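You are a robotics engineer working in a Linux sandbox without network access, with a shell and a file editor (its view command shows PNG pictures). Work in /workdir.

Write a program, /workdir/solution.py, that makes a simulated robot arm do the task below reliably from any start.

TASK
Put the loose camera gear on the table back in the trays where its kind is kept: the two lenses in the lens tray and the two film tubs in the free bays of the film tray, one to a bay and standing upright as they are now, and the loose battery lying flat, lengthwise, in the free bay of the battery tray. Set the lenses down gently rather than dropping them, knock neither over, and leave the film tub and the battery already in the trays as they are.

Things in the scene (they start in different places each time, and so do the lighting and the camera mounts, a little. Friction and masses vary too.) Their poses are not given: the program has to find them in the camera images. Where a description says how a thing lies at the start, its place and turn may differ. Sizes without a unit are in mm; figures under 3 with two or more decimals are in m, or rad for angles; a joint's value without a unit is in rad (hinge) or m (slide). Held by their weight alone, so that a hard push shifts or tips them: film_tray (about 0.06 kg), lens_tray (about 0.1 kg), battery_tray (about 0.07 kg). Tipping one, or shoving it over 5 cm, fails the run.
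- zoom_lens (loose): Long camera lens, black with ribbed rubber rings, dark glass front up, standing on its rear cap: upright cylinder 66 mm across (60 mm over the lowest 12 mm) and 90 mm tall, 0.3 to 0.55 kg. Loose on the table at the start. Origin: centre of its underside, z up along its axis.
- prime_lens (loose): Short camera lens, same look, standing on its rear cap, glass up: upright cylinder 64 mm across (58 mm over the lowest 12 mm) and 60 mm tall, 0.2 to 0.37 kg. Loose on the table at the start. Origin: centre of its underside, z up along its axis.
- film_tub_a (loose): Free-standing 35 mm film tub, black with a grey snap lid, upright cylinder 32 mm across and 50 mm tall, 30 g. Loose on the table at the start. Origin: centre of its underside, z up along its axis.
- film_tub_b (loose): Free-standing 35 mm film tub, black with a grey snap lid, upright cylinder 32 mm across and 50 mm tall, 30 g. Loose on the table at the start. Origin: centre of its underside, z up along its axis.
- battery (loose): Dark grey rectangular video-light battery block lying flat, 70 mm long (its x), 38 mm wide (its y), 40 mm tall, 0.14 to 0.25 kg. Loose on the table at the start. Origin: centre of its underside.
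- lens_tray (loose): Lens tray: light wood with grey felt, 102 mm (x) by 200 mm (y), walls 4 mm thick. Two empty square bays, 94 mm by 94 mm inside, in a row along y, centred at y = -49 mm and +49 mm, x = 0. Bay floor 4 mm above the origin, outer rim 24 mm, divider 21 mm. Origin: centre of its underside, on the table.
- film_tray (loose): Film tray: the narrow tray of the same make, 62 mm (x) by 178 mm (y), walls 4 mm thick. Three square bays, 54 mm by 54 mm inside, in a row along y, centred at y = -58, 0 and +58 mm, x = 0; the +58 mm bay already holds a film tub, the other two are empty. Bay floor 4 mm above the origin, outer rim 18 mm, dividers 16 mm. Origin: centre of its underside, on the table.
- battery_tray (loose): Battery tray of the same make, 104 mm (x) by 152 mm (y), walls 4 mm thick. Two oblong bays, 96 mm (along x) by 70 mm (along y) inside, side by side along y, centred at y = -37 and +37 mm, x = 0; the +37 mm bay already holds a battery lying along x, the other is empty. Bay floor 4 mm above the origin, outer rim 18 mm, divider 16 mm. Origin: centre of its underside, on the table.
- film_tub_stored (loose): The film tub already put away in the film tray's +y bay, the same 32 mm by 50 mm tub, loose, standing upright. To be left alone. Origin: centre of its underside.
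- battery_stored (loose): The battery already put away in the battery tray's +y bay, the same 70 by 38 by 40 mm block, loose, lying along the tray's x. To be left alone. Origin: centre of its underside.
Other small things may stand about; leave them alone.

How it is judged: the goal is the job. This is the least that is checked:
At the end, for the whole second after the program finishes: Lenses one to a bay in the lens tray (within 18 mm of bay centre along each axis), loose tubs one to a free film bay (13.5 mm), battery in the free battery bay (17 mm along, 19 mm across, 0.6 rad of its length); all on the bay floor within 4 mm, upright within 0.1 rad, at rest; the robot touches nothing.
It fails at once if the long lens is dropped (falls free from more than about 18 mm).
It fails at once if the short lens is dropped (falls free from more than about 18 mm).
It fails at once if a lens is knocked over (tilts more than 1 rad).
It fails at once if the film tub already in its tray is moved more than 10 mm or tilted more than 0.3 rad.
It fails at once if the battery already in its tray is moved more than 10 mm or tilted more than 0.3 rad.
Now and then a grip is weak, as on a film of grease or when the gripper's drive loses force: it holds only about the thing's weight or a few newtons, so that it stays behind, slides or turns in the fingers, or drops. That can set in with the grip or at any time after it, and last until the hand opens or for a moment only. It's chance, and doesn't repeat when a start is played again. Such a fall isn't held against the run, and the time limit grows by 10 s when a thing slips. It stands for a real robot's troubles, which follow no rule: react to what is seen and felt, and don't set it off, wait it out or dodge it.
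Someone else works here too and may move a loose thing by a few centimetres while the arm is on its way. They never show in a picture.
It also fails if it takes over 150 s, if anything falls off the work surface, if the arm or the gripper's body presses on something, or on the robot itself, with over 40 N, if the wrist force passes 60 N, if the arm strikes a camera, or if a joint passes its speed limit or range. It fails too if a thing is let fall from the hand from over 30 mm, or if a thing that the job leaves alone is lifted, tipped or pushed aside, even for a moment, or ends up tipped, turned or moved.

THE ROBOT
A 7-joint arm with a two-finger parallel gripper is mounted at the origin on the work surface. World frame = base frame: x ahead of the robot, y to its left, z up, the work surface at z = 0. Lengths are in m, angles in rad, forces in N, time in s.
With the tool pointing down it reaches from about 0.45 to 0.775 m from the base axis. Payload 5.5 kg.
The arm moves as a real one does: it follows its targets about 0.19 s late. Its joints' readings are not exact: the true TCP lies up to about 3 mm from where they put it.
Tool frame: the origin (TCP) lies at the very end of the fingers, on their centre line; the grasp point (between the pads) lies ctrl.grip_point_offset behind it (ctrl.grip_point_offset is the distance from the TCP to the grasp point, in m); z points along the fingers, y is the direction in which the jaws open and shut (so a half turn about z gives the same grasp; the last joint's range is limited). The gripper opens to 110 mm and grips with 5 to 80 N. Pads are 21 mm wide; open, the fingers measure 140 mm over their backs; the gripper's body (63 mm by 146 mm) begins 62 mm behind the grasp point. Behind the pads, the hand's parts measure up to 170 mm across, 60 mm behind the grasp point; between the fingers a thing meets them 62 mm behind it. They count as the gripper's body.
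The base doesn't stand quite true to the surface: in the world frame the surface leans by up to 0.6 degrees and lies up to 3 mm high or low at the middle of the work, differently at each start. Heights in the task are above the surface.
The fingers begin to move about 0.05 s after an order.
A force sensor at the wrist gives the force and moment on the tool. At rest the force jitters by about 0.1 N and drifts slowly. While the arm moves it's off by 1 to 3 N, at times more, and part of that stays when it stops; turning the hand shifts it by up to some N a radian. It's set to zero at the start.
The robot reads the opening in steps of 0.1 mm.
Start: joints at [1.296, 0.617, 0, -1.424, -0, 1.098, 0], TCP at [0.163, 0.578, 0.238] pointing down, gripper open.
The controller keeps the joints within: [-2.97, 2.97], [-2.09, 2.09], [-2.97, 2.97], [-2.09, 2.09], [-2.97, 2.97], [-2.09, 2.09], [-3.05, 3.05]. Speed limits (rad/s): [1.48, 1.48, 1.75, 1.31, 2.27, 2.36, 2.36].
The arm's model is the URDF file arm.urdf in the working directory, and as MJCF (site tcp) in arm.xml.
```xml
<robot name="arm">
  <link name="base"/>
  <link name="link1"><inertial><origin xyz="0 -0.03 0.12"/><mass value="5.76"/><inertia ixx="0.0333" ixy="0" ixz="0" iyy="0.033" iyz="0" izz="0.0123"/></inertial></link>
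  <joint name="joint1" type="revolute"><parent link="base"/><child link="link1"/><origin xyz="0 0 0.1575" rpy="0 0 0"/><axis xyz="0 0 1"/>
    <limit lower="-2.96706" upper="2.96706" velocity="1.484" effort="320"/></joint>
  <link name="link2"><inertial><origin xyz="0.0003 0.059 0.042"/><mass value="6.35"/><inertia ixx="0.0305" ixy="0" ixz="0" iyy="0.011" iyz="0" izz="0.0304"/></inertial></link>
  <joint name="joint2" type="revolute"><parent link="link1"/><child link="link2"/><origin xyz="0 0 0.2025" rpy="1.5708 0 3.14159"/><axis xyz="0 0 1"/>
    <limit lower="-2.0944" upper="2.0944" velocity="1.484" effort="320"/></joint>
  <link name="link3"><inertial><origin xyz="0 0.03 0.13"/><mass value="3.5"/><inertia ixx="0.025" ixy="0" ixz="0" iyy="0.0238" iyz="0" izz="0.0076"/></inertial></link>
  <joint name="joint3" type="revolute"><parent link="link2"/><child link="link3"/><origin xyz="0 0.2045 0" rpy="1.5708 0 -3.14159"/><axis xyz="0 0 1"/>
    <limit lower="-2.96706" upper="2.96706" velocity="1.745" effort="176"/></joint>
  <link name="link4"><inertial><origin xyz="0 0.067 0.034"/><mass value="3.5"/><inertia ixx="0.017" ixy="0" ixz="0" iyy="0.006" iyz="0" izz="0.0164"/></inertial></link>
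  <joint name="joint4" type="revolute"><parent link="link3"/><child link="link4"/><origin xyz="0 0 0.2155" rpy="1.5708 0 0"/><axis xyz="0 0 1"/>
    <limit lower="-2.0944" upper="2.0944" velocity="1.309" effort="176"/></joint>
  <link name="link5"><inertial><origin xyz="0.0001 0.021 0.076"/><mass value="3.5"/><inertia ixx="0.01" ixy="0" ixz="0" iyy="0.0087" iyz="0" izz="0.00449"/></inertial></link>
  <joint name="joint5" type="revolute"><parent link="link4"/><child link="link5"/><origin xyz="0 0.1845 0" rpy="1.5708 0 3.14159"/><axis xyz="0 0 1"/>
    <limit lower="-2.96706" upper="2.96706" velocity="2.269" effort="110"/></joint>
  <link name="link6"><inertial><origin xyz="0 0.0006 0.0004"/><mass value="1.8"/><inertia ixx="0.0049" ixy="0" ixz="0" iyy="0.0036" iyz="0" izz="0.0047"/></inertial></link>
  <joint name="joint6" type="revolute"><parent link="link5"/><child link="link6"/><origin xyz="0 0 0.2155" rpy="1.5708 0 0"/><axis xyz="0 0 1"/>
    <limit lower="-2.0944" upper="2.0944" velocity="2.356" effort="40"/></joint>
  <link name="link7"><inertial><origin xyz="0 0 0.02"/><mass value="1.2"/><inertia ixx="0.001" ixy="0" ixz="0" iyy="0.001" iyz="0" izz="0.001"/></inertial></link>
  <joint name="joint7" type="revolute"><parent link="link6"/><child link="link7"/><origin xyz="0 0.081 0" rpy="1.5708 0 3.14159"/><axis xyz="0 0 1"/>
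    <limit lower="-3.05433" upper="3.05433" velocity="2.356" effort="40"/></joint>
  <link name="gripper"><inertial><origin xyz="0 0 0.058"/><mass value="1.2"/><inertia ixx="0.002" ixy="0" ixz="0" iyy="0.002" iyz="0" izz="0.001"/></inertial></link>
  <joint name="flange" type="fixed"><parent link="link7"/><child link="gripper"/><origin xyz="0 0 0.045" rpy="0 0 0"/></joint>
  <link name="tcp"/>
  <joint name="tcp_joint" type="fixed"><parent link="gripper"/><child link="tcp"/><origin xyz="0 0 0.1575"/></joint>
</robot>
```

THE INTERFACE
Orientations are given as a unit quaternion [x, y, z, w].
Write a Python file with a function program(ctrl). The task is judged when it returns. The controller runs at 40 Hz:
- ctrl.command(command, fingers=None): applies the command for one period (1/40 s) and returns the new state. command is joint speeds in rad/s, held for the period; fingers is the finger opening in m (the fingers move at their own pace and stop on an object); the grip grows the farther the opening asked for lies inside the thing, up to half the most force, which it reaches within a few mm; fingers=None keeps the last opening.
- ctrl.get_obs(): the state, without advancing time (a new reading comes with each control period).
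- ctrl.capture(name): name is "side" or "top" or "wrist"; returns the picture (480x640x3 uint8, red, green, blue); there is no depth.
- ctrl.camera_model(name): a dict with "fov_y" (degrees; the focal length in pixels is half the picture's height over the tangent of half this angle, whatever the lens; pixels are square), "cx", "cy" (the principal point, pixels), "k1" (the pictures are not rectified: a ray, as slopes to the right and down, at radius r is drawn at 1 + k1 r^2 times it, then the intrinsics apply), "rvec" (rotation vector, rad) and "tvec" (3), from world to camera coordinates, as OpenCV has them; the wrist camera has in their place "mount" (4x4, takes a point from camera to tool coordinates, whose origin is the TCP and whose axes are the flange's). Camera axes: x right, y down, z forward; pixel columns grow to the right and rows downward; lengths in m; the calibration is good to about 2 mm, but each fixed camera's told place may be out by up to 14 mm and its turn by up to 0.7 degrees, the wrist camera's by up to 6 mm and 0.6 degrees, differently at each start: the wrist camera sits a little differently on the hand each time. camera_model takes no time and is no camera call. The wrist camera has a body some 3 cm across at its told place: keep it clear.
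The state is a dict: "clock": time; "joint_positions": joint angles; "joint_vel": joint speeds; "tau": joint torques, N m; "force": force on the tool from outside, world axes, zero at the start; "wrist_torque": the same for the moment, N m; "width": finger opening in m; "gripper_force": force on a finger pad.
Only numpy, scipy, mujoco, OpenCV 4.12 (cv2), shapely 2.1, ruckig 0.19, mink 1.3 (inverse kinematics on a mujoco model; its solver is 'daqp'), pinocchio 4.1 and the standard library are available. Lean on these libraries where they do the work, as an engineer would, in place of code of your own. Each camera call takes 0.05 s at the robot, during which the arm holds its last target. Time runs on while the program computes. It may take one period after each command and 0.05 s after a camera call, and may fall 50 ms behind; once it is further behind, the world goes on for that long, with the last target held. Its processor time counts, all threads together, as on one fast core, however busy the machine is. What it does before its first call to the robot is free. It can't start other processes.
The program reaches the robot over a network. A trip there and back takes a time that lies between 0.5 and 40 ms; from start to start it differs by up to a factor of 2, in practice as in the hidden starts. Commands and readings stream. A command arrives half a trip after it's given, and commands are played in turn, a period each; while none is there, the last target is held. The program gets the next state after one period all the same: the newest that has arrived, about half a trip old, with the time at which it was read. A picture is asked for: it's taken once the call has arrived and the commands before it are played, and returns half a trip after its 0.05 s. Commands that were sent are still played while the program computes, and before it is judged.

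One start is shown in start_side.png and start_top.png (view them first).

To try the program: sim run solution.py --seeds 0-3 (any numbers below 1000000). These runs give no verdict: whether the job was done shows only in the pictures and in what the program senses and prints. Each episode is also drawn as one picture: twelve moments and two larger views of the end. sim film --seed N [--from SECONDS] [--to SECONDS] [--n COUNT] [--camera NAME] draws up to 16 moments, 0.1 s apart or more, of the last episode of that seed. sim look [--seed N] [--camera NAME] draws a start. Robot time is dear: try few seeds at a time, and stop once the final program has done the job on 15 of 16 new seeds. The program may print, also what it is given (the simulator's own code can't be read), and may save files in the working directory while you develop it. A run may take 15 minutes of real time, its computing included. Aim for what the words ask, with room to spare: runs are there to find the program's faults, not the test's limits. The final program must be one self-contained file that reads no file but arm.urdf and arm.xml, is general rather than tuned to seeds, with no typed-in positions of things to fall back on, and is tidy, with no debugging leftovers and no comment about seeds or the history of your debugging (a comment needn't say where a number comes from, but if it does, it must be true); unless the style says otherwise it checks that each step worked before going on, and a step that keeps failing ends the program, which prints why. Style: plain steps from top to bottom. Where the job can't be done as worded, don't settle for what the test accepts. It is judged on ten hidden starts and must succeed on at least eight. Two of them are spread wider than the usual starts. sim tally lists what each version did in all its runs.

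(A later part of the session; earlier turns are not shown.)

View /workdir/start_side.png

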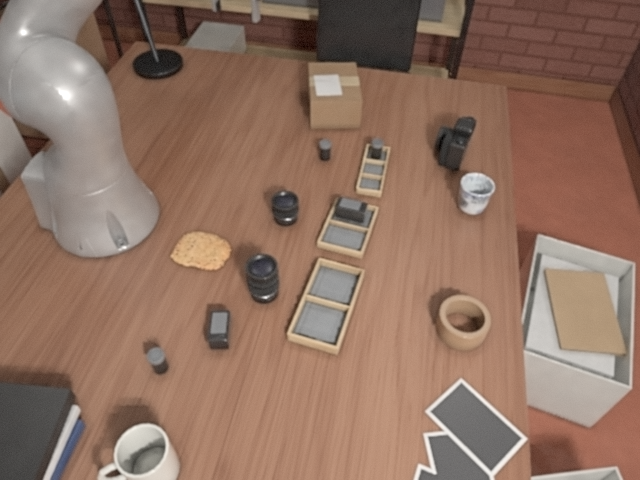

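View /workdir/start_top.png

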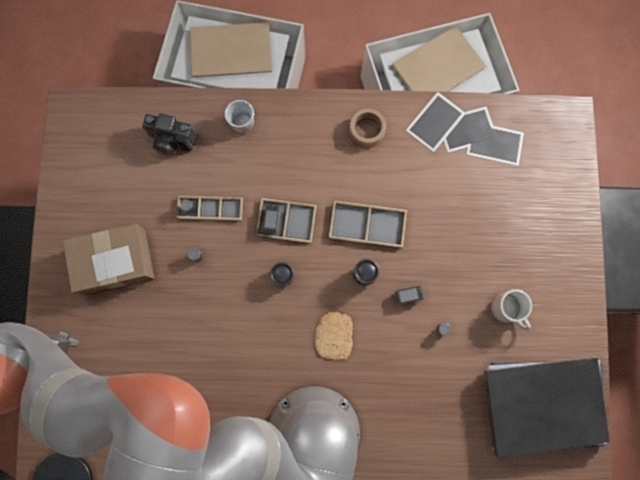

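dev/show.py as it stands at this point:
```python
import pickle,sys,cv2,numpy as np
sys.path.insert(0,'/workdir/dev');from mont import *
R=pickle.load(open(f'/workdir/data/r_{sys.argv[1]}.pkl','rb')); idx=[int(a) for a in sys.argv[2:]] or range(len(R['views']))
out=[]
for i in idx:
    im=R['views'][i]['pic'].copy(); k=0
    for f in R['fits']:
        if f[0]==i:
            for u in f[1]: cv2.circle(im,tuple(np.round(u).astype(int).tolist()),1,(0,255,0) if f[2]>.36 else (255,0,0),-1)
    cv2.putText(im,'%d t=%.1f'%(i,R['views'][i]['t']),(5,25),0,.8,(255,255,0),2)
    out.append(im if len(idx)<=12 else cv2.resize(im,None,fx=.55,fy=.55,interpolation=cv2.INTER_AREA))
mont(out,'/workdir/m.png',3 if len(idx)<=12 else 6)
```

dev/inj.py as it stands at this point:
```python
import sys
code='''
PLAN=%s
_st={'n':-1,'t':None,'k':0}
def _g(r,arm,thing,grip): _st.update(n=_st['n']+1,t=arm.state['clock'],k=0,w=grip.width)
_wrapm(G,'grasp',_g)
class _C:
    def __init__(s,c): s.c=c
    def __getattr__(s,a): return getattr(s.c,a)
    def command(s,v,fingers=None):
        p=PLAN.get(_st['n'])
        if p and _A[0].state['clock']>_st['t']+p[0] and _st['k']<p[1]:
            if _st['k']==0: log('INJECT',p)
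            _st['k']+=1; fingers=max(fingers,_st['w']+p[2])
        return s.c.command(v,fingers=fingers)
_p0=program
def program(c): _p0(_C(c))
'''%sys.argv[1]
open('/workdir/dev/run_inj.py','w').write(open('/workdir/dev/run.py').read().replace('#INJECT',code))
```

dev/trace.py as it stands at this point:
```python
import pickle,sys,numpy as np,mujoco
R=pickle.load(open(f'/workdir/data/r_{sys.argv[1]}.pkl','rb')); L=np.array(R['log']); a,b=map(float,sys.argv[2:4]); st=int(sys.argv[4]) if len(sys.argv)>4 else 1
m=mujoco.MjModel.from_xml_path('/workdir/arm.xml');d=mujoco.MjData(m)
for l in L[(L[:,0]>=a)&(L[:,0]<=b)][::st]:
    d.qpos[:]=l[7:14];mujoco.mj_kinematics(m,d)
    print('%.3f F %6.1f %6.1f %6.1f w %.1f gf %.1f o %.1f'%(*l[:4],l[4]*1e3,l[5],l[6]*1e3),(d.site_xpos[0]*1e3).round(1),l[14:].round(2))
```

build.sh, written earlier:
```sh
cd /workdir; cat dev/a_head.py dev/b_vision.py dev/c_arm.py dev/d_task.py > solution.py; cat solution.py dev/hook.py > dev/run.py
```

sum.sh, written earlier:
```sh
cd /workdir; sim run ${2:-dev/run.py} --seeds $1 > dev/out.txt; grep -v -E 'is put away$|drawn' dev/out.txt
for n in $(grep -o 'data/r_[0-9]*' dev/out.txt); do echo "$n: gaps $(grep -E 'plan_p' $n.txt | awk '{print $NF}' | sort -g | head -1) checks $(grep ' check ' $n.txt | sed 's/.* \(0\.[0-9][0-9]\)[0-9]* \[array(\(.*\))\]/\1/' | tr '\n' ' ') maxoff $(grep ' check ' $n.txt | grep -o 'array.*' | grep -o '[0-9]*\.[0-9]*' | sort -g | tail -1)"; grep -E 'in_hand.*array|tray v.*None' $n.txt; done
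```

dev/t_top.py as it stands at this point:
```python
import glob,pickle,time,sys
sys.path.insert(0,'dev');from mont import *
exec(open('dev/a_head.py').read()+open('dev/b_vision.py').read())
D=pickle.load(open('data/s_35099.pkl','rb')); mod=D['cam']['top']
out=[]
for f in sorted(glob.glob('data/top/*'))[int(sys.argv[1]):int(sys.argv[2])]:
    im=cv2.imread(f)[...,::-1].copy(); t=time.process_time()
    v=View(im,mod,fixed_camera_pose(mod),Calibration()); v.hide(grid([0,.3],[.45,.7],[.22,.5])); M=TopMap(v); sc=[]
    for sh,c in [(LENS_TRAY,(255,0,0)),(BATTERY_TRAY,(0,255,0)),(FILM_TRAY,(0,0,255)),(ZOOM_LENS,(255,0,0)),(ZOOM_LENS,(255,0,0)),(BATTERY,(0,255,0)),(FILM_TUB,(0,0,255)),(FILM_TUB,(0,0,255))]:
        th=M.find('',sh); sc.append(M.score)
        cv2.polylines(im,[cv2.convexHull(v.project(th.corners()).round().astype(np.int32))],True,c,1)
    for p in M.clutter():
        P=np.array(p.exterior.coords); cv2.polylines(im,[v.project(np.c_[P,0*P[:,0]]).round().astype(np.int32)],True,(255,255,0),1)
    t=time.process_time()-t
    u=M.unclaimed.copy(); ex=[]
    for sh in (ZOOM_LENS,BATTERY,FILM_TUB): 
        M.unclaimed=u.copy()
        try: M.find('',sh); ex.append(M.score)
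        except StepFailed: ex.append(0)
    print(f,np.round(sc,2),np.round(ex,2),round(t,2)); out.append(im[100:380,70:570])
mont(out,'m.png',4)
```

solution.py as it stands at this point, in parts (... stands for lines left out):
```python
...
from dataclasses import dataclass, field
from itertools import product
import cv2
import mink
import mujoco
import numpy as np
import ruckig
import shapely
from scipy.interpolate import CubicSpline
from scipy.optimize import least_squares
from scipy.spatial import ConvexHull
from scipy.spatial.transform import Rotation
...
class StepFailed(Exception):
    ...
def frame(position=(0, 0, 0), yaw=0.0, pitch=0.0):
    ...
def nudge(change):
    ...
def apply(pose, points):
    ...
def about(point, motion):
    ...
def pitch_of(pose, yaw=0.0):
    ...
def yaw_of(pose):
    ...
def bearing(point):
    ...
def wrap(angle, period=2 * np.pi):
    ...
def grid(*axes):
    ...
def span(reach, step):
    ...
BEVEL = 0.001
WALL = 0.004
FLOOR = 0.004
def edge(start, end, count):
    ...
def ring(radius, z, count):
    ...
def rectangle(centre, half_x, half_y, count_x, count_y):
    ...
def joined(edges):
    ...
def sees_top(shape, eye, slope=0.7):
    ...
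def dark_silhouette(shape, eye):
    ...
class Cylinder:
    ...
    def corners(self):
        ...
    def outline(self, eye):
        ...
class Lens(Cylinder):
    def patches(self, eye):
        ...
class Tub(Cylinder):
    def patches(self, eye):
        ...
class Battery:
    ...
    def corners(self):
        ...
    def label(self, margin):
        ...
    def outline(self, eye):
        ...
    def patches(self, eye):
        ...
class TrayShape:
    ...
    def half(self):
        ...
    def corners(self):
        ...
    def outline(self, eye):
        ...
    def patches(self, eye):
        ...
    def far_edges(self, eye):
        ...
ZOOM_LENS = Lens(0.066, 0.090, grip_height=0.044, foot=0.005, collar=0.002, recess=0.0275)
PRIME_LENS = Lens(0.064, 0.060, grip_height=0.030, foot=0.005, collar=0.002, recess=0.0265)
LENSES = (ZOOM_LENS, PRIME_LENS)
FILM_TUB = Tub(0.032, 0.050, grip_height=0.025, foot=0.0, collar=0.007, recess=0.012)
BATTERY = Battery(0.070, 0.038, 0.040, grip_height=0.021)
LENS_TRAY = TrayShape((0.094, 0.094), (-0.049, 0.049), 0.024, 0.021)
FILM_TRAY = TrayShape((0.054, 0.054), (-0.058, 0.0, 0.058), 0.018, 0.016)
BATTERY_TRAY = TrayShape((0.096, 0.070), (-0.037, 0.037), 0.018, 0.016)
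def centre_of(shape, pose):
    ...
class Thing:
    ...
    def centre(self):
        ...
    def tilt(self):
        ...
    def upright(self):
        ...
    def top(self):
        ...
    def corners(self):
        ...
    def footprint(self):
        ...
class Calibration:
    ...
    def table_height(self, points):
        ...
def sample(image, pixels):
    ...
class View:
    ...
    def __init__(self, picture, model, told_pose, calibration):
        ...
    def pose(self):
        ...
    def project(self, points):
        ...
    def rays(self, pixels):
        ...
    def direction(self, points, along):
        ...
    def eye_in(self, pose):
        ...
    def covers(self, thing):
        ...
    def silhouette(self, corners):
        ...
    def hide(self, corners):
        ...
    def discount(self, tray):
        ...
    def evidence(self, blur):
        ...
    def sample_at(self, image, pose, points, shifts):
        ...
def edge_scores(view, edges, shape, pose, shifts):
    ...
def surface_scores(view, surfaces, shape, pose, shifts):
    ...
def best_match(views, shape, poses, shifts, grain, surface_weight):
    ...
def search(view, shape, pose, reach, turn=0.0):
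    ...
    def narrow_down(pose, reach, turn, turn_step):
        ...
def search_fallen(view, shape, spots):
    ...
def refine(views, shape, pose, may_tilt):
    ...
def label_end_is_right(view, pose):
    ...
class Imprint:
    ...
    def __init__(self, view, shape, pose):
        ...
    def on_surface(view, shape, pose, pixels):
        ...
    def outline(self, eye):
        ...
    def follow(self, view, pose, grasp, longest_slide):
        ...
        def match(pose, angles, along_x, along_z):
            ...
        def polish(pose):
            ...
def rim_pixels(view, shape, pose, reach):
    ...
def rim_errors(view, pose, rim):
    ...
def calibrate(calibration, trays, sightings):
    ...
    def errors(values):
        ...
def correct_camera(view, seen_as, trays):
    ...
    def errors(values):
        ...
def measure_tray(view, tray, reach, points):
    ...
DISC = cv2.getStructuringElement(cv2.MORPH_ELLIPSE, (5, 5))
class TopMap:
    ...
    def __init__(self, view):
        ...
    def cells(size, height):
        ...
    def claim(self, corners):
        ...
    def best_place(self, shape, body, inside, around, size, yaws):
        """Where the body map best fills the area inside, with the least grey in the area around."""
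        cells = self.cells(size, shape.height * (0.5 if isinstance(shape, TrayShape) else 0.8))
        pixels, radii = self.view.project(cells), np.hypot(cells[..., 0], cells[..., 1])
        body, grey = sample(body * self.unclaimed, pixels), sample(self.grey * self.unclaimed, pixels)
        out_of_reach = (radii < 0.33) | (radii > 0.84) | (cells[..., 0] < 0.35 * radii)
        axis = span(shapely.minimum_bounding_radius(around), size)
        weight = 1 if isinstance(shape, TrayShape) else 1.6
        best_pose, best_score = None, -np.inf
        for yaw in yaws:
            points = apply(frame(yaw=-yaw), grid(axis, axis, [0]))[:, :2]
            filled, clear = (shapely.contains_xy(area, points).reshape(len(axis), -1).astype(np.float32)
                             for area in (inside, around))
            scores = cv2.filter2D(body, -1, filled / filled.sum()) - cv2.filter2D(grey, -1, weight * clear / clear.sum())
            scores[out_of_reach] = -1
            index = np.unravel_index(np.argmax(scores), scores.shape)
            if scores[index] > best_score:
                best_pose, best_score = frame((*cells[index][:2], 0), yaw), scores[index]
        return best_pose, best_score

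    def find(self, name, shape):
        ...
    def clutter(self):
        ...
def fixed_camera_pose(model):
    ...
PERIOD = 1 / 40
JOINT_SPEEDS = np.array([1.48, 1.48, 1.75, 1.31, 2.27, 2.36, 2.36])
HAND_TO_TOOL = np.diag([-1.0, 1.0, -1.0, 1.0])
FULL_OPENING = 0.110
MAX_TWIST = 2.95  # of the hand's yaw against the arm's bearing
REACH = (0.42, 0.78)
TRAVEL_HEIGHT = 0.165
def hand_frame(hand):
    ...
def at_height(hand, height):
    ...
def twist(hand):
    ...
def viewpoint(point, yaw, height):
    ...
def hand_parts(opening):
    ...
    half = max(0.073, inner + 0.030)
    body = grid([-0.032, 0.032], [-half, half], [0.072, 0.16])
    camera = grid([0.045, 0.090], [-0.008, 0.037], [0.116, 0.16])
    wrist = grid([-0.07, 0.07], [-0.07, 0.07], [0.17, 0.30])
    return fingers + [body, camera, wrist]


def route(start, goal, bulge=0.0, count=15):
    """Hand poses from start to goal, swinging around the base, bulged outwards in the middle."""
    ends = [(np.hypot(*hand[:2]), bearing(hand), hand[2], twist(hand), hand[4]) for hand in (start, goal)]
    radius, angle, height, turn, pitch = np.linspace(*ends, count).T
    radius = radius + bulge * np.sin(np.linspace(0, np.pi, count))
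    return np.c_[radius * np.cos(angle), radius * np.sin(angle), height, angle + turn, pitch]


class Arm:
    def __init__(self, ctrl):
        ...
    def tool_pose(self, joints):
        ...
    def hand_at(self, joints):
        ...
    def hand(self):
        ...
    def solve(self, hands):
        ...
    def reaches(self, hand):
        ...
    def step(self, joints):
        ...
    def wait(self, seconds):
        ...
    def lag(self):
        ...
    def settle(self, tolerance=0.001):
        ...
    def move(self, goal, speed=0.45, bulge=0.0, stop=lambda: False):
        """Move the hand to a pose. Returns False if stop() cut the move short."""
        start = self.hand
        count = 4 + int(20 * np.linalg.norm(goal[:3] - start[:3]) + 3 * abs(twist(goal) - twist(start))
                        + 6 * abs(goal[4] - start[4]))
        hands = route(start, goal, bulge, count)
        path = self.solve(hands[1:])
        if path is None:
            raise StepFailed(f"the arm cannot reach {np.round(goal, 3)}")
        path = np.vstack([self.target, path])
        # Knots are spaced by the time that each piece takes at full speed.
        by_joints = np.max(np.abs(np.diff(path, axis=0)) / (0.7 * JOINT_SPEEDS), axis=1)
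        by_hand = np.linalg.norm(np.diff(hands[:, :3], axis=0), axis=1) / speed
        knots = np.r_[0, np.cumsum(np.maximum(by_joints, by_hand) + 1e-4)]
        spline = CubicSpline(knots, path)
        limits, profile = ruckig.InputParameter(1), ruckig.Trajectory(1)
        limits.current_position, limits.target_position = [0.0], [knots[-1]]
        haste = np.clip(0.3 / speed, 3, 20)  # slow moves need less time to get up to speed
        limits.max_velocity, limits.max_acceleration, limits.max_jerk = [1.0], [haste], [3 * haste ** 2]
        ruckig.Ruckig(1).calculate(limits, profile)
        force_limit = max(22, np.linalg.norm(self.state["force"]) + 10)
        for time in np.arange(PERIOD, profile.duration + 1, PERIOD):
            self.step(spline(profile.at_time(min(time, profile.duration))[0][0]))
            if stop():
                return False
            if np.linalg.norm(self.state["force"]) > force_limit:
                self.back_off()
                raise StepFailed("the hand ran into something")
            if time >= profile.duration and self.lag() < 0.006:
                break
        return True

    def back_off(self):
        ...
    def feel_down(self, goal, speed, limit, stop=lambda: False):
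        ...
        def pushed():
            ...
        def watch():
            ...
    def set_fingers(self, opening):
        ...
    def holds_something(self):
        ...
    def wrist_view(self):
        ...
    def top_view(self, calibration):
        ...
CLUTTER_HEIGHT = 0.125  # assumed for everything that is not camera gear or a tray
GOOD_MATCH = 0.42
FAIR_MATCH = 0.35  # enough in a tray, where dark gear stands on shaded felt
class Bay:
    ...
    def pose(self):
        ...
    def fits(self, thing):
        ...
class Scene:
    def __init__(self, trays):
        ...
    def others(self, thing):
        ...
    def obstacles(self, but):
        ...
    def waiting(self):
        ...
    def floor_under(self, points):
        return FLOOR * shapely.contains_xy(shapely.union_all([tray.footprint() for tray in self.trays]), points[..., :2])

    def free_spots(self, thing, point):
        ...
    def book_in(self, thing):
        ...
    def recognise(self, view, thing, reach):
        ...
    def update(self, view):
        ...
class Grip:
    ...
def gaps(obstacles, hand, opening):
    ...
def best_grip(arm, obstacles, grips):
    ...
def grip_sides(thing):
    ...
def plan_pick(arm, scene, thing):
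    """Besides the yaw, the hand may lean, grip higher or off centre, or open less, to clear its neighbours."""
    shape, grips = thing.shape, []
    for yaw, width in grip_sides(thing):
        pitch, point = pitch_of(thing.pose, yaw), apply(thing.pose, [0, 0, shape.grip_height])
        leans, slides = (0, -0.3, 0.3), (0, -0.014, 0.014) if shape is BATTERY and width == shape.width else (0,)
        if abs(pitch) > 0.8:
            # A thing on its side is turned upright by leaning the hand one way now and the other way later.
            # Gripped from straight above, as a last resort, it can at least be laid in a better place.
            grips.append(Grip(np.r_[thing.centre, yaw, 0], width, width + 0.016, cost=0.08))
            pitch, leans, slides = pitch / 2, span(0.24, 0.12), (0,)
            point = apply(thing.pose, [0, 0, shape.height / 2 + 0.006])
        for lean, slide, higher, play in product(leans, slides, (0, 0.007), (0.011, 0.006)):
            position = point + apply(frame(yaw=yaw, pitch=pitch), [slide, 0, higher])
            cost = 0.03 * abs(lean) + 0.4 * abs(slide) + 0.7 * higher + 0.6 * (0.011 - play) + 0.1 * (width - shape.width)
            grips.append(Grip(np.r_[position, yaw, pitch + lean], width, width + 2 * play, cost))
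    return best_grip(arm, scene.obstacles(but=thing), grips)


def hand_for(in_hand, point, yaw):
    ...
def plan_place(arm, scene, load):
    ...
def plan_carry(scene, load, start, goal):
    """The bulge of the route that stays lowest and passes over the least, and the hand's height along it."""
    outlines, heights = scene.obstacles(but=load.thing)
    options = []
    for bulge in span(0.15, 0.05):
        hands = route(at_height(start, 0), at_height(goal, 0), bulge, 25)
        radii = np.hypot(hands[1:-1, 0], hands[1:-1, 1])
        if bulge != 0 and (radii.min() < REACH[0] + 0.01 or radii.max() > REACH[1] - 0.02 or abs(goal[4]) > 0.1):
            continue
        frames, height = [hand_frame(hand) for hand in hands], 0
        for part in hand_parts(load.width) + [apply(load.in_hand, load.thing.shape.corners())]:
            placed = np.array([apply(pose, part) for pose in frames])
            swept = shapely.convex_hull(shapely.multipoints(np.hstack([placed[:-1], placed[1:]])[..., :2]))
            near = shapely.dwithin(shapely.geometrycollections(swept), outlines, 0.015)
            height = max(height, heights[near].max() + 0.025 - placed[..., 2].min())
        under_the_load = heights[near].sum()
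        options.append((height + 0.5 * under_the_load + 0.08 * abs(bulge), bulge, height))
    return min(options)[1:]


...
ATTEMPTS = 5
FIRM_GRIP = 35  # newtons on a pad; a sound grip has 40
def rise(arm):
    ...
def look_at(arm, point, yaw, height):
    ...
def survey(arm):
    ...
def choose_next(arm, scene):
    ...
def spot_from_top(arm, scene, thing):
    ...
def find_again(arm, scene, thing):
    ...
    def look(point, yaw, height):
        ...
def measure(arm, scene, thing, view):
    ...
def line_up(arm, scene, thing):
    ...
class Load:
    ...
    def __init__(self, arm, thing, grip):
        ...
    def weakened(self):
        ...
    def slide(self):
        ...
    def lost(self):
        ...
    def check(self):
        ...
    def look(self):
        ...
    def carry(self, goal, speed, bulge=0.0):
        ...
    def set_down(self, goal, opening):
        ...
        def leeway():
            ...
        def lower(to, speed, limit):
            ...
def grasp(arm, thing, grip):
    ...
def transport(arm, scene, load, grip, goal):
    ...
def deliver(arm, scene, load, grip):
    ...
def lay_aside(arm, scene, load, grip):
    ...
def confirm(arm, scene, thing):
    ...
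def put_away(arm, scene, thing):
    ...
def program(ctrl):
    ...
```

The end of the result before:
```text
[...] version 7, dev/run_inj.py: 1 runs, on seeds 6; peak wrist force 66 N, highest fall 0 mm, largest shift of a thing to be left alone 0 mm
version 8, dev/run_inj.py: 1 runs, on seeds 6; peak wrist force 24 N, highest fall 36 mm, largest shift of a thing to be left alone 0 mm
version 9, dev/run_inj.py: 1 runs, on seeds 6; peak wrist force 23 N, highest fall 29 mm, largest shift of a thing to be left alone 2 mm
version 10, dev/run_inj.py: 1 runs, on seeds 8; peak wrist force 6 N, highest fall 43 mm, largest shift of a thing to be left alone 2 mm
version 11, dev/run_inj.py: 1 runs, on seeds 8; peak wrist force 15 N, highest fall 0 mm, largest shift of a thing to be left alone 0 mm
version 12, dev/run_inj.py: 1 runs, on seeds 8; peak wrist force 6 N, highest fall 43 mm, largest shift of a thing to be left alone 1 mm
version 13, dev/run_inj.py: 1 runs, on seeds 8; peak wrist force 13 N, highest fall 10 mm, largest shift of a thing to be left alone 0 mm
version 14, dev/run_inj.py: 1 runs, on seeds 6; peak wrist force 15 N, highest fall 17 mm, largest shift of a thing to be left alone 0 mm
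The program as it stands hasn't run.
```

```bash
cd /workdir && python - <<'P'
def sub(f,a,b):
    s=open(f).read(); assert s.count(a)==1,(a,s.count(a)); open(f,'w').write(s.replace(a,b))
sub('dev/b_vision.py',"""            scores = cv2.filter2D(body, -1, filled / filled.sum()) - cv2.filter2D(grey, -1, weight * clear / clear.sum())
""","""            scores = cv2.filter2D(body, -1, filled / filled.sum())
            scores -= weight * cv2.filter2D(grey, -1, clear / clear.sum())
""")
sub('dev/d_task.py',"""        return FLOOR * shapely.contains_xy(shapely.union_all([tray.footprint() for tray in self.trays]), points[..., :2])
""","""        trays = shapely.union_all([tray.footprint() for tray in self.trays])
        return FLOOR * shapely.contains_xy(trays, points[..., :2])
""")
sub('dev/d_task.py',"""            cost = 0.03 * abs(lean) + 0.4 * abs(slide) + 0.7 * higher + 0.6 * (0.011 - play) + 0.1 * (width - shape.width)
""","""            cost = (0.03 * abs(lean) + 0.4 * abs(slide) + 0.7 * higher + 0.6 * (0.011 - play)
                    + 0.1 * (width - shape.width))
""")
sub('dev/c_arm.py',"def route(start, goal, bulge=0.0, count=15):","def route(start, goal, count, bulge=0.0):")
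sub('dev/c_arm.py',"route(start, goal, bulge, count)","route(start, goal, count, bulge)")
sub('dev/d_task.py',"at_height(goal, 0), bulge, 25)","at_height(goal, 0), 25, bulge)")
P
grep -n "route(" dev/*.py | grep -v "dev/run"; sh dev/build.sh; python -m pyflakes solution.py 2>&1 | head; sed -n 378,418p solution.py; sh dev/sum.sh 200-201
```

```text
dev/c_arm.py:45:def route(start, goal, count, bulge=0.0):
dev/c_arm.py:106:        hands = np.vstack([route(self.hand, above, count=6)[1:], route(above, hand, count=4)[1:]])
dev/c_arm.py:134:        hands = route(start, goal, count, bulge)
dev/d_task.py:203:        hands = route(at_height(start, 0), at_height(goal, 0), 25, bulge)
        wood = self.silhouette(tray.corners()) & (self.grey < 0.5)
        self.tensor[cv2.dilate(wood.astype(np.uint8), np.ones((7, 7))) > 0] = 0

    def evidence(self, blur):
        """Two maps: edge directions as double-angle vectors, and greyness and tone. Both end in visibility."""
        cosine, sine, energy = cv2.split(cv2.GaussianBlur(self.tensor, (0, 0), blur))
        scale = self.visible / (energy + np.float32(30 / blur))
        return (cv2.merge([cosine * scale, sine * scale, self.visible]),
                cv2.merge([self.grey * self.visible, self.tone * self.visible, self.visible]))

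    def sample_at(self, image, pose, points, shifts):
        return sample(image, self.project(apply(pose, points) + shifts[:, None]))


def edge_scores(view, edges, shape, pose, shifts):
    """For each shift of a pose, how well the picture's edges run along the shape's."""
    points, along = shape.outline(view.eye_in(pose))
    x, y = view.direction(apply(pose, points), along @ pose[:3, :3].T).T
    found = view.sample_at(edges, pose, points, shifts)
    seen = np.maximum(0.8 * found[..., 2].sum(1) + 0.2 * len(points), 0.5 * len(points))
    return (found[..., 0] @ (x * x - y * y) + found[..., 1] @ (2 * x * y)) / seen


def surface_scores(view, surfaces, shape, pose, shifts):
    """For each shift of a pose, how well the picture's colours agree with the shape's patches."""
    grey, light, dark = (view.sample_at(surfaces, pose, part, shifts) for part in shape.patches(view.eye_in(pose)))
    colourful = np.sum(grey[..., 2] - grey[..., 0], 1) / (grey[..., 2].sum(1) + 0.5)
    pair_seen = light[..., 2] * dark[..., 2] > 0.99
    contrast = np.maximum(np.tanh((light - dark)[..., 1] / 0.3), np.abs(light - dark)[..., 0])
    return 0.4 * np.sum(contrast * pair_seen, 1) / (pair_seen.sum(1) + 1) - 0.7 * colourful


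def best_match(views, shape, poses, shifts, grain, surface_weight):
    """Try each pose with each shift, blurring to suit the shifts' grain. Returns the best pose and its score.

    Surfaces tell what a thing is and edges tell where it is; surface_weight is the surfaces' say in the choice.
    """
    by_edges, by_surfaces = np.zeros((2, len(poses), len(shifts)))
    for view in views:
        distance = np.linalg.norm(view.eye_in(poses[0]) - [0, 0, shape.height])
        edges, surfaces = view.evidence(max(0.5 * grain * view.focal / distance, 1.0))
seed 200: ran (78.49 s, 3.41 s of it while the program computed)
  peaks (forces smoothed over 0.04 s; joint_speed as a share of its limit): {'wrist_N': 7.73, 'joint_speed': 0.7}
  printed:
    Everything is put away.
    data/r_81792
seed 201: ran (73.43 s, 3.78 s of it while the program computed)
  peaks (forces smoothed over 0.04 s; joint_speed as a share of its limit): {'wrist_N': 11.37, 'joint_speed': 0.7}
  printed:
    Everything is put away.
    data/r_59430
2 run
data/r_81792: gaps 0.0070 checks 0.54 0.47 0.62 0.62 0.75  maxoff 1.0295
data/r_59430: gaps 0.0070 checks 0.54 0.50 0.61 0.62 0.77  maxoff 1.9696
 55.00 tray v29 film tray None
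 55.00 tray v29 film tray None
```

```bash
cd /workdir && cat data/r_59430.txt | tail -42; python dev/show.py 59430 29; ls pics | tail -5
```

View /workdir/m.png

```text
 48.08 plan_pick second film tub [ 0.436  -0.291   0.025   4.4506  0.    ] 0.0540 0.0250
 49.49   search v25 Tub 0.0500 reach 0.0120 score 0.67 at [ 0.4336 -0.293   0.    ] moved [-2.4 -2. ]
 49.49 plan_pick second film tub [ 0.4336 -0.293   0.025   4.4506  0.    ] 0.0540 0.0250
 50.73   search v26 Tub 0.0500 reach 0.0120 score 0.68 at [ 0.4336 -0.2936  0.    ] moved [ 0.  -0.6]
 51.76 feel False left 0.0
 52.26 fingers 0.0200 0.0314 39.9965
 52.35 plan_place [ 0.5754 -0.1672  0.029   4.7495 -0.    ] 0.0480 0.0110
 52.35 plan_carry [0.    0.068]
 53.44 in_hand v28 None
 55.00 in_hand v29 None
 55.00   search v29 TrayShape 0.0180 reach 0.0060 score 0.50 at [ 0.5721 -0.1143  0.    ] moved [-1.2 -5. ]
 55.00 tray v29 film tray None
 55.00   search v29 TrayShape 0.0180 reach 0.0450 score 0.50 at [ 0.5721 -0.1143  0.    ] moved [-1.2 -5. ]
 55.00 tray v29 film tray None
 56.04 feel False left 0.0
 57.02 feel False left 0.0
 57.92 feel True left 4.4
 58.14 fingers 0.0480 0.0472 0.0000
 59.56   search v30 Tub 0.0500 reach 0.0150 score 0.63 at [ 0.5764 -0.1666  0.004 ] moved [1.  0.6]
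 59.56 check second film tub 0.6272 [array([1.0216, 0.5625])]
 59.56 PRINT 60 s: the second film tub is put away
 59.56 plan_pick battery [ 0.475  -0.125   0.021   4.6116  0.    ] 0.0600 0.0142
 59.56 plan_pick battery [ 0.475  -0.125   0.021   4.6116  0.    ] 0.0600 0.0142
 60.88   search v31 Battery 0.0400 reach 0.0120 score 0.78 at [ 0.4746 -0.1266  0.    ] moved [-0.4 -1.6]
 60.88 plan_pick battery [ 0.4746 -0.1266  0.021   4.6116  0.    ] 0.0600 0.0147
 62.23   search v32 Battery 0.0400 reach 0.0120 score 0.77 at [ 0.4752 -0.1266  0.    ] moved [0.6 0. ]
 63.24 feel False left 0.0
 63.72 fingers 0.0260 0.0378 39.9769
 63.81 plan_place [ 0.627  -0.3842  0.025  -3.1215 -0.    ] 0.0460 0.0070
 63.81 plan_carry [-0.1   0.09]
 65.10 in_hand v34 None
 67.42 in_hand v35 None
 67.42   search v35 TrayShape 0.0180 reach 0.0060 score 0.81 at [ 0.6222 -0.3462  0.    ] moved [-4.  1.]
 67.42 tray v35 battery tray [ 0.625 -0.348]
 68.74 feel False left 0.0
 69.72 feel False left 0.0
 70.47 feel True left 4.9
 70.64 fingers 0.0460 0.0451 0.0000
 72.05   search v36 Battery 0.0400 reach 0.0150 score 0.78 at [ 0.6278 -0.3864  0.004 ] moved [ 2.  -1.4]
 72.05 check battery 0.7754 [array([ 1.9696, -1.4424])]
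 72.05 PRINT 72 s: the battery is put away
 72.05 PRINT Everything is put away.
look_5.png
look_6.png
look_7.png
look_8.png
look_9.png
```

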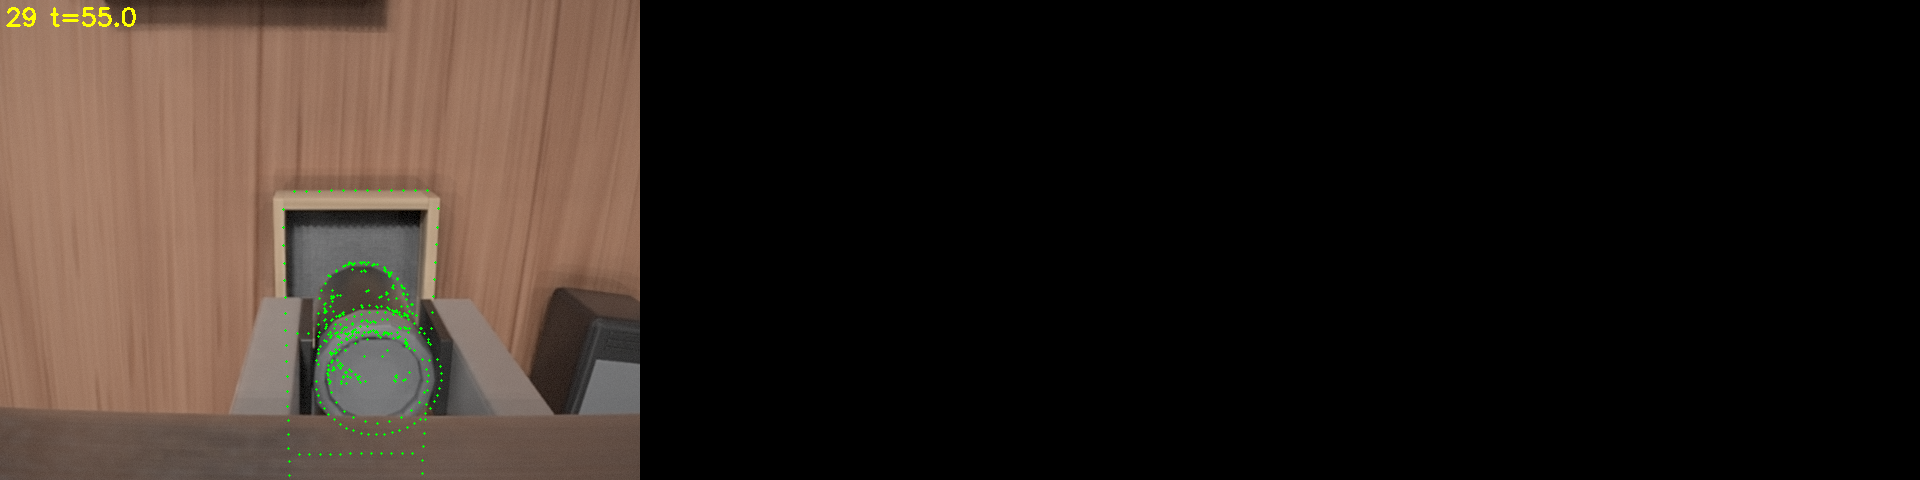

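```bash
cd /workdir && python dev/inj.py "{2:(1.95,12,0.003)}" && sh dev/sum.sh 8 dev/run_inj.py; cat dev/out.txt | grep -i drawn
```

```text
seed 8: stopped at 53.22 s: the program stopped with an error, or used up its computing time (53.22 s, 3.12 s of it while the program computed)
  peaks (forces smoothed over 0.04 s; joint_speed as a share of its limit): {'wrist_N': 5.58, 'joint_speed': 0.7}; upsets: ['zoom_lens was moved 16 mm at 15.5 s']
  printed:
    Traceback (most recent call last):
      File "/workdir/dev/run_inj.py", line 1527, in program
        try: _prog(ctrl)
             ~~~~~^^^^^^
      File "/workdir/dev/run_inj.py", line 1522, in program
        def program(c): _p0(_C(c))
                        ~~~^^^^^^^
      File "/workdir/dev/run_inj.py", line 1456, in program
        put_away(arm, scene, thing)
        ~~~~~~~~^^^^^^^^^^^^^^^^^^^
      File "/workdir/dev/run_inj.py", line 1434, in put_away
        find_again(arm, scene, thing)
        ~~~~~~~~~~^^^^^^^^^^^^^^^^^^^
      File "/workdir/dev/run_inj.py", line 1248, in find_again
        clearance = thing.corners()[:, 2].min() - scene.floor_under(thing.centre)
                                                  ~~~~~~~~~~~~~~~~~^^^^^^^^^^^^^^
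      File "/workdir/dev/run_inj.py", line 953, in floor_under
        return FLOOR * shapely.contains_xy(trays, points[..., :2])
                       ~~~~~~~~~~~~~~~~~~~^^^^^^^^^^^^^^^^^^^^^^^^
    IndexError: too many indices for array: array is 1-dimensional, but 2 were indexed
    49 s: the second film tub slipped out of the fingers; trying again
    data/r_30189
1 run
data/r_30189: gaps 0.0100 checks 0.59 0.54  maxoff 0.9577
data/r_30189 weak [(48.0, 0.02, 0.0)]
seed 8 drawn, picture: /workdir/pics/film_27_8.png
```

```bash
cd /workdir && sed -i 's/shapely.contains_xy(trays, points\[..., :2\])/shapely.contains_xy(trays, points[..., 0], points[..., 1])/' dev/d_task.py && sh dev/build.sh && python dev/inj.py "{2:(1.95,12,0.003)}" && sh dev/sum.sh 8 dev/run_inj.py; cat dev/out.txt | grep -i drawn
```

```text
seed 8: ran (120.89 s, 6.21 s of it while the program computed)
  peaks (forces smoothed over 0.04 s; joint_speed as a share of its limit): {'wrist_N': 12.79, 'joint_speed': 0.7}; upsets: ['zoom_lens was moved 16 mm at 15.9 s']
  printed:
    50 s: the grip on the second film tub is weak; gripping again
    53 s: the second film tub slipped out of the fingers; trying again
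    71 s: the second film tub could not be stood up where it lay; trying again
    Everything is put away.
    data/r_30189
1 run
data/r_30189: gaps 0.0070 checks 0.59 0.55 0.57 0.58 0.84  maxoff 1.5205
 24.54 in_hand v12 (array([ 0.5,  0. , -7. ]), np.float64(-9.990048222057383e-25))
data/r_30189 weak [(49.5, 0.02, 28.1), (52.2, 0.02, 0.0)]
seed 8 drawn, picture: /workdir/pics/film_28_8.png
```

View /workdir/pics/film_28_8.png

```bash
cd /workdir && sed -n '/^ *1[89]\./,/^ *3[0-3]\./p' data/r_30189.txt | head -40; python dev/trace.py 30189 19 31 2>&1 | head -70
```

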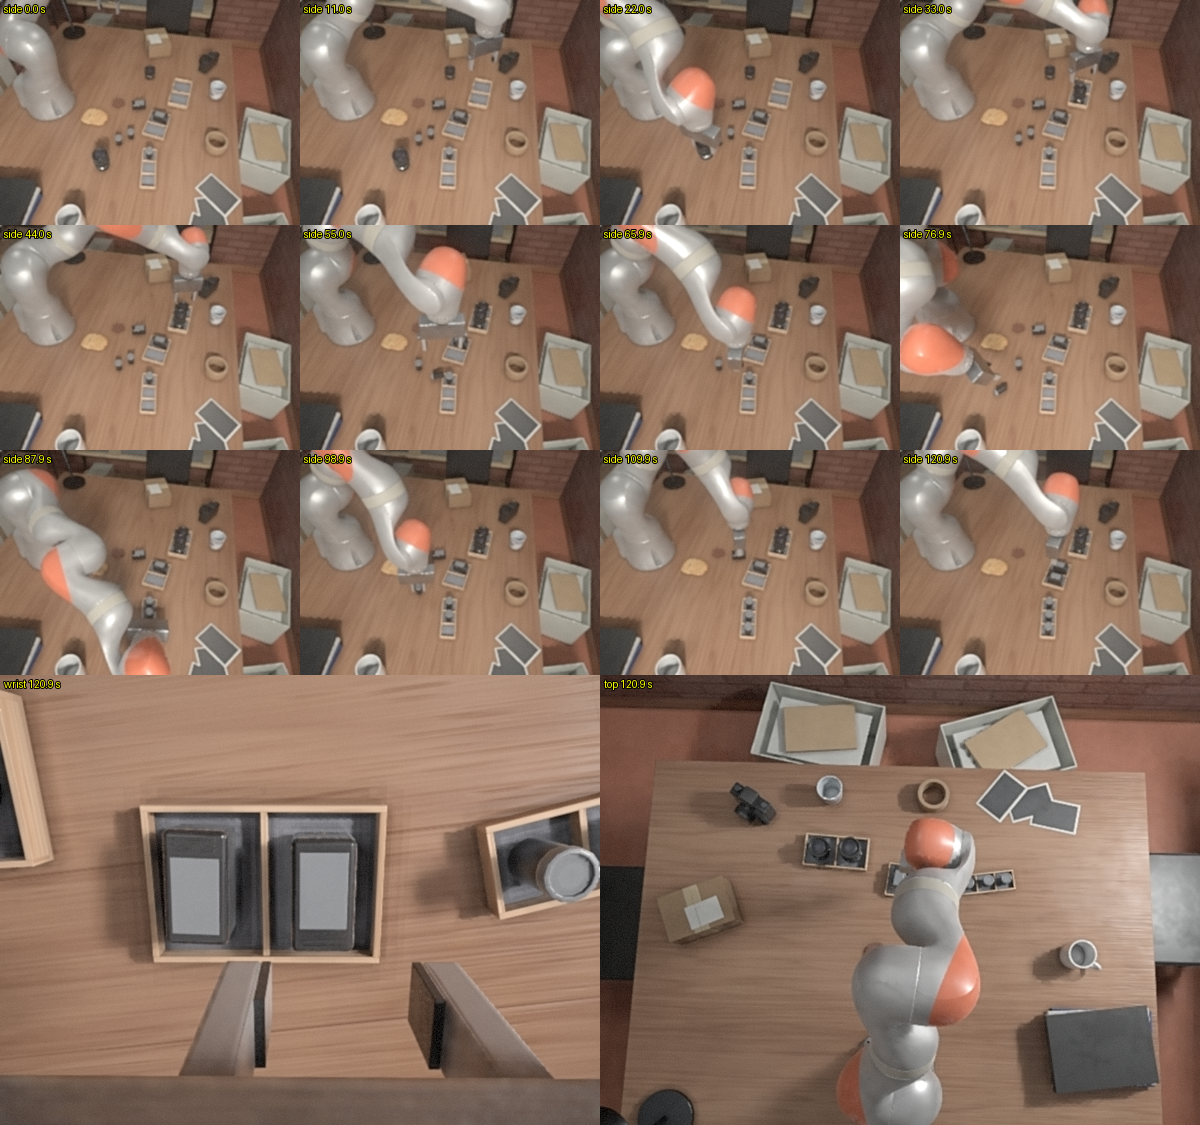

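```text
 18.22   search v9 Lens 0.0900 reach 0.0120 score 0.66 at [ 0.3858 -0.2849  0.    ] moved [0.4 0. ]
 18.22   search v9 Lens 0.0600 reach 0.0120 score 0.43 at [ 0.3874 -0.2805  0.    ] moved [2.  4.4]
 19.54 feel False left 0.0
 20.04 fingers 0.0540 0.0656 39.9972
 20.12 plan_place [ 0.6561  0.1476  0.048   5.4307 -0.    ] 0.0820 0.0240
 20.12 plan_carry [0.1   0.123]
 21.48 in_hand v11 None
 24.54 in_hand v12 (array([ 0.5,  0. , -7. ]), np.float64(-9.990048222057383e-25))
 24.54   search v12 TrayShape 0.0240 reach 0.0060 score 0.80 at [0.6584 0.1985 0.    ] moved [-1.  2.]
 24.54 tray v12 lens tray [0.6596 0.1961]
 25.32 feel False left -0.0
 30.82 feel True left 4.3
19.017 F    2.4    3.7    1.1 w 88.1 gf 0.0 o 88.0 [ 385.6 -284.9   79.2] [-0.01 -0.02 -0.03]
19.042 F    2.4    4.0    0.5 w 88.1 gf 0.0 o 88.0 [ 385.7 -284.9   77.5] [ 0.   -0.01 -0.03]
19.067 F    2.2    3.9    0.9 w 88.1 gf 0.0 o 88.0 [ 385.7 -284.9   75.7] [-0.02  0.   -0.02]
19.092 F    2.2    3.7    0.4 w 88.1 gf 0.0 o 88.0 [ 385.7 -284.9   74. ] [-0.01 -0.02 -0.03]
19.117 F    2.2    4.2    0.7 w 88.1 gf 0.0 o 88.0 [ 385.7 -284.9   72.2] [-0.   -0.   -0.02]
19.142 F    2.3    3.8    0.8 w 88.1 gf 0.0 o 88.0 [ 385.7 -284.9   70.5] [-0.01 -0.   -0.03]
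19.167 F    2.1    4.0    0.3 w 88.1 gf 0.0 o 88.0 [ 385.7 -284.9   68.8] [-0.01 -0.01 -0.02]
19.192 F    2.3    4.6    0.2 w 88.1 gf 0.0 o 88.0 [ 385.7 -284.9   67. ] [-0.02 -0.01 -0.03]
19.217 F    2.5    4.8   -0.2 w 88.1 gf 0.0 o 88.0 [ 385.7 -284.9   65.3] [-0.01 -0.02 -0.02]
19.242 F    3.1    5.2    0.2 w 88.1 gf 0.0 o 88.0 [ 385.7 -284.9   63.5] [-0.01 -0.01 -0.03]
19.267 F    3.0    4.5   -0.1 w 88.1 gf 0.0 o 88.0 [ 385.7 -284.9   61.8] [-0.02 -0.   -0.03]
19.292 F    3.3    4.5   -0.1 w 88.1 gf 0.0 o 88.0 [ 385.8 -284.9   60. ] [-0.02 -0.01 -0.02]
19.317 F    3.7    4.1    0.1 w 88.1 gf 0.0 o 88.0 [ 385.8 -284.9   58.3] [-0.03 -0.02 -0.03]
19.342 F    3.9    3.9    0.2 w 88.1 gf 0.0 o 88.0 [ 385.8 -284.9   56.7] [-0.02 -0.01 -0.03]
19.367 F    3.7    4.7    0.1 w 88.1 gf 0.0 o 88.0 [ 385.8 -284.9   55.1] [-0.01  0.   -0.03]
19.392 F    3.6    4.6    0.6 w 88.1 gf 0.0 o 88.0 [ 385.8 -284.9   53.6] [-0.01 -0.01 -0.03]
19.417 F    2.8    4.8    0.5 w 88.1 gf 0.0 o 88.0 [ 385.8 -284.9   52.3] [-0.01  0.01 -0.03]
19.442 F    2.5    4.8    0.3 w 88.1 gf 0.0 o 88.0 [ 385.8 -284.9   51. ] [-0.01 -0.02 -0.02]
19.467 F    2.9    4.8    0.1 w 88.1 gf 0.0 o 88.0 [ 385.8 -284.9   49.9] [-0.01 -0.02 -0.02]
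19.492 F    2.9    5.1   -0.6 w 88.1 gf 0.0 o 88.0 [ 385.8 -284.9   49. ] [-0.   -0.   -0.02]
19.517 F    3.6    4.7   -0.5 w 88.1 gf 0.0 o 88.0 [ 385.8 -284.9   48.2] [-0.02 -0.   -0.02]
19.542 F    3.6    4.4   -0.4 w 88.1 gf 0.0 o 88.0 [ 385.8 -284.9   47.5] [-0.02  0.01 -0.02]
19.567 F    2.9    4.3   -1.0 w 88.1 gf 0.0 o 88.0 [ 385.8 -284.9   47. ] [-0.01 -0.01 -0.03]
19.592 F    2.7    4.8   -0.4 w 88.1 gf 0.0 o 88.0 [ 385.8 -284.9   46.6] [-0.02 -0.01 -0.02]
19.617 F    2.3    5.0    0.0 w 88.1 gf 0.0 o 88.0 [ 385.8 -284.9   46.2] [ 0.   -0.01 -0.02]
19.642 F    2.8    4.7    0.1 w 88.1 gf 0.0 o 88.0 [ 385.8 -284.9   46. ] [-0.02 -0.02 -0.03]
19.667 F    2.9    4.6    0.4 w 88.1 gf 0.0 o 88.0 [ 385.8 -284.9   45.7] [-0.01 -0.   -0.02]
19.692 F    2.5    4.9    0.3 w 88.1 gf 0.0 o 88.0 [ 385.8 -284.9   45.6] [-0.01  0.01 -0.01]
19.717 F    2.7    4.6    0.5 w 88.1 gf 0.0 o 88.0 [ 385.8 -284.9   45.5] [-0.02  0.   -0.03]
19.742 F    2.6    4.6    0.2 w 88.1 gf 0.0 o 88.0 [ 385.8 -284.9   45.4] [-0.01 -0.   -0.03]
19.767 F    2.7    4.3    0.1 w 88.1 gf 0.0 o 88.0 [ 385.8 -284.9   45.3] [-0.01 -0.01 -0.04]
19.792 F    2.6    4.2   -0.0 w 88.1 gf 0.0 o 54.0 [ 385.8 -284.9   45.2] [-0.01 -0.01 -0.03]
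19.817 F    2.7    4.4    0.1 w 88.1 gf 0.0 o 54.0 [ 385.8 -284.9   45.2] [ 0.    0.   -0.01]
19.842 F    2.7    4.5    0.2 w 86.4 gf 0.0 o 54.0 [ 385.8 -284.9   45.1] [-0.01 -0.02 -0.02]
19.867 F    2.8    4.4    0.3 w 81.2 gf 0.0 o 54.0 [ 385.8 -284.9   45.1] [-0.01 -0.   -0.02]
19.892 F    2.6    4.4    0.3 w 73.8 gf 0.0 o 54.0 [ 385.8 -284.9   45.1] [-0.02 -0.01 -0.01]
19.917 F   -9.6    9.6    5.7 w 66.0 gf 2.8 o 54.0 [ 385.7 -284.9   45.1] [ 0.63  1.69 -0.04]
19.942 F    1.5    5.1    1.7 w 65.6 gf 40.0 o 54.0 [ 385.7 -284.9   45.1] [ 0.07  0.2  -0.01]
19.967 F    1.4    4.8    2.6 w 65.6 gf 40.0 o 54.0 [ 385.7 -284.9   45. ] [ 0.1   0.28 -0.03]
19.992 F    1.4    5.2    2.6 w 65.6 gf 40.0 o 54.0 [ 385.7 -284.9   45. ] [ 0.11  0.24 -0.02]
20.017 F    1.5    5.1    2.7 w 65.6 gf 40.0 o 54.0 [ 385.7 -284.9   45. ] [ 0.13  0.26 -0.03]
20.042 F    1.5    5.1    2.8 w 65.6 gf 40.0 o 54.0 [ 385.7 -284.9   45. ] [ 0.13  0.27 -0.03]
20.125 F    1.4    5.1    3.1 w 65.6 gf 40.0 o 54.0 [ 385.7 -284.9   45. ] [ 0.14  0.29 -0.03]
20.150 F    1.4    5.1    3.2 w 65.6 gf 40.0 o 54.0 [ 385.7 -284.9   45. ] [ 0.14  0.28 -0.04]
20.175 F    1.3    5.0    3.2 w 65.6 gf 40.0 o 54.0 [ 385.7 -284.9   45. ] [ 0.14  0.27 -0.03]
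20.200 F    1.2    5.1    3.3 w 65.6 gf 40.0 o 54.0 [ 385.7 -284.9   45. ] [ 0.14  0.28 -0.02]
20.225 F    1.5    5.2    2.6 w 65.6 gf 40.0 o 54.0 [ 385.7 -284.9   45. ] [ 0.13  0.27 -0.04]
20.250 F    1.7    4.8    1.1 w 65.6 gf 40.0 o 54.0 [ 385.7 -284.9   45.1] [ 0.11  0.22 -0.02]
20.275 F    2.0    4.5   -2.7 w 65.6 gf 40.0 o 54.0 [ 385.7 -284.8   45.1] [ 0.04  0.1  -0.04]
20.300 F    2.7    4.2   -4.1 w 65.6 gf 40.0 o 54.0 [ 385.7 -284.8   45.1] [-0.01 -0.   -0.03]
20.325 F    2.9    3.8   -4.2 w 65.6 gf 40.0 o 54.0 [ 385.7 -284.8   45.3] [-0.01 -0.   -0.02]
20.350 F    2.9    4.0   -4.7 w 65.6 gf 40.0 o 54.0 [ 385.7 -284.8   45.5] [-0.01 -0.03 -0.03]
20.375 F    2.7    3.7   -4.2 w 65.6 gf 40.0 o 54.0 [ 385.7 -284.8   46. ] [-0.02 -0.02 -0.02]
20.400 F    2.7    3.6   -4.4 w 65.6 gf 40.0 o 54.0 [ 385.7 -284.8   46.6] [-0.01 -0.01 -0.03]
20.425 F    2.4    4.5   -4.9 w 65.6 gf 40.0 o 54.0 [ 385.7 -284.8   47.3] [-0.02 -0.02 -0.02]
20.450 F    1.8    4.9   -5.3 w 65.6 gf 40.0 o 54.0 [ 385.7 -284.8   48.3] [-0.01 -0.01 -0.03]
20.475 F    1.8    4.5   -5.6 w 65.6 gf 40.0 o 54.0 [ 385.6 -284.8   49.6] [-0.01 -0.01 -0.02]
20.500 F    1.6    5.1   -4.8 w 65.6 gf 40.0 o 54.0 [ 385.6 -284.8   51. ] [-0.02 -0.01 -0.01]
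20.525 F    2.0    4.6   -6.0 w 65.6 gf 40.0 o 54.0 [ 385.7 -284.8   52.7] [-0.   -0.03 -0.03]
20.550 F    1.9    4.6   -4.8 w 65.6 gf 40.0 o 54.0 [ 385.7 -284.8   54.7] [-0.01 -0.01 -0.03]
20.575 F    3.3    4.5   -5.4 w 65.6 gf 40.0 o 54.0 [ 385.7 -284.8   56.9] [ 0.01 -0.01 -0.04]
20.600 F    4.1    3.9   -4.8 w 65.6 gf 40.0 o 54.0 [ 385.7 -284.8   59.3] [-0.01 -0.   -0.03]
20.625 F    3.4    4.0   -4.6 w 65.6 gf 40.0 o 54.0 [ 385.7 -284.8   62. ] [-0.02 -0.01 -0.02]
20.650 F    3.6    4.7   -4.7 w 65.6 gf 40.0 o 54.0 [ 385.7 -284.8   64.9] [-0.01 -0.02 -0.02]
20.675 F    3.5    4.7   -4.8 w 65.6 gf 40.0 o 54.0 [ 385.7 -284.9   68. ] [-0.02 -0.02 -0.03]
20.700 F    3.4    4.1   -4.5 w 65.6 gf 40.0 o 54.0 [ 385.8 -284.9   71.2] [-0.02 -0.03 -0.03]
20.725 F    3.1    4.0   -4.2 w 65.6 gf 40.0 o 54.0 [ 385.8 -284.9   74.5] [-0.02 -0.01 -0.02]
20.750 F    1.9    4.7   -4.6 w 65.6 gf 40.0 o 54.0 [ 385.8 -284.9   77.9] [-0.01 -0.02 -0.02]
20.775 F    2.4    5.2   -4.5 w 65.6 gf 40.0 o 54.0 [ 385.8 -284.9   81.4] [-0.02 -0.01 -0.04]
20.800 F    2.6    4.0   -4.9 w 65.6 gf 40.0 o 54.0 [ 385.9 -284.9   84.9] [-0.03 -0.01 -0.03]
```

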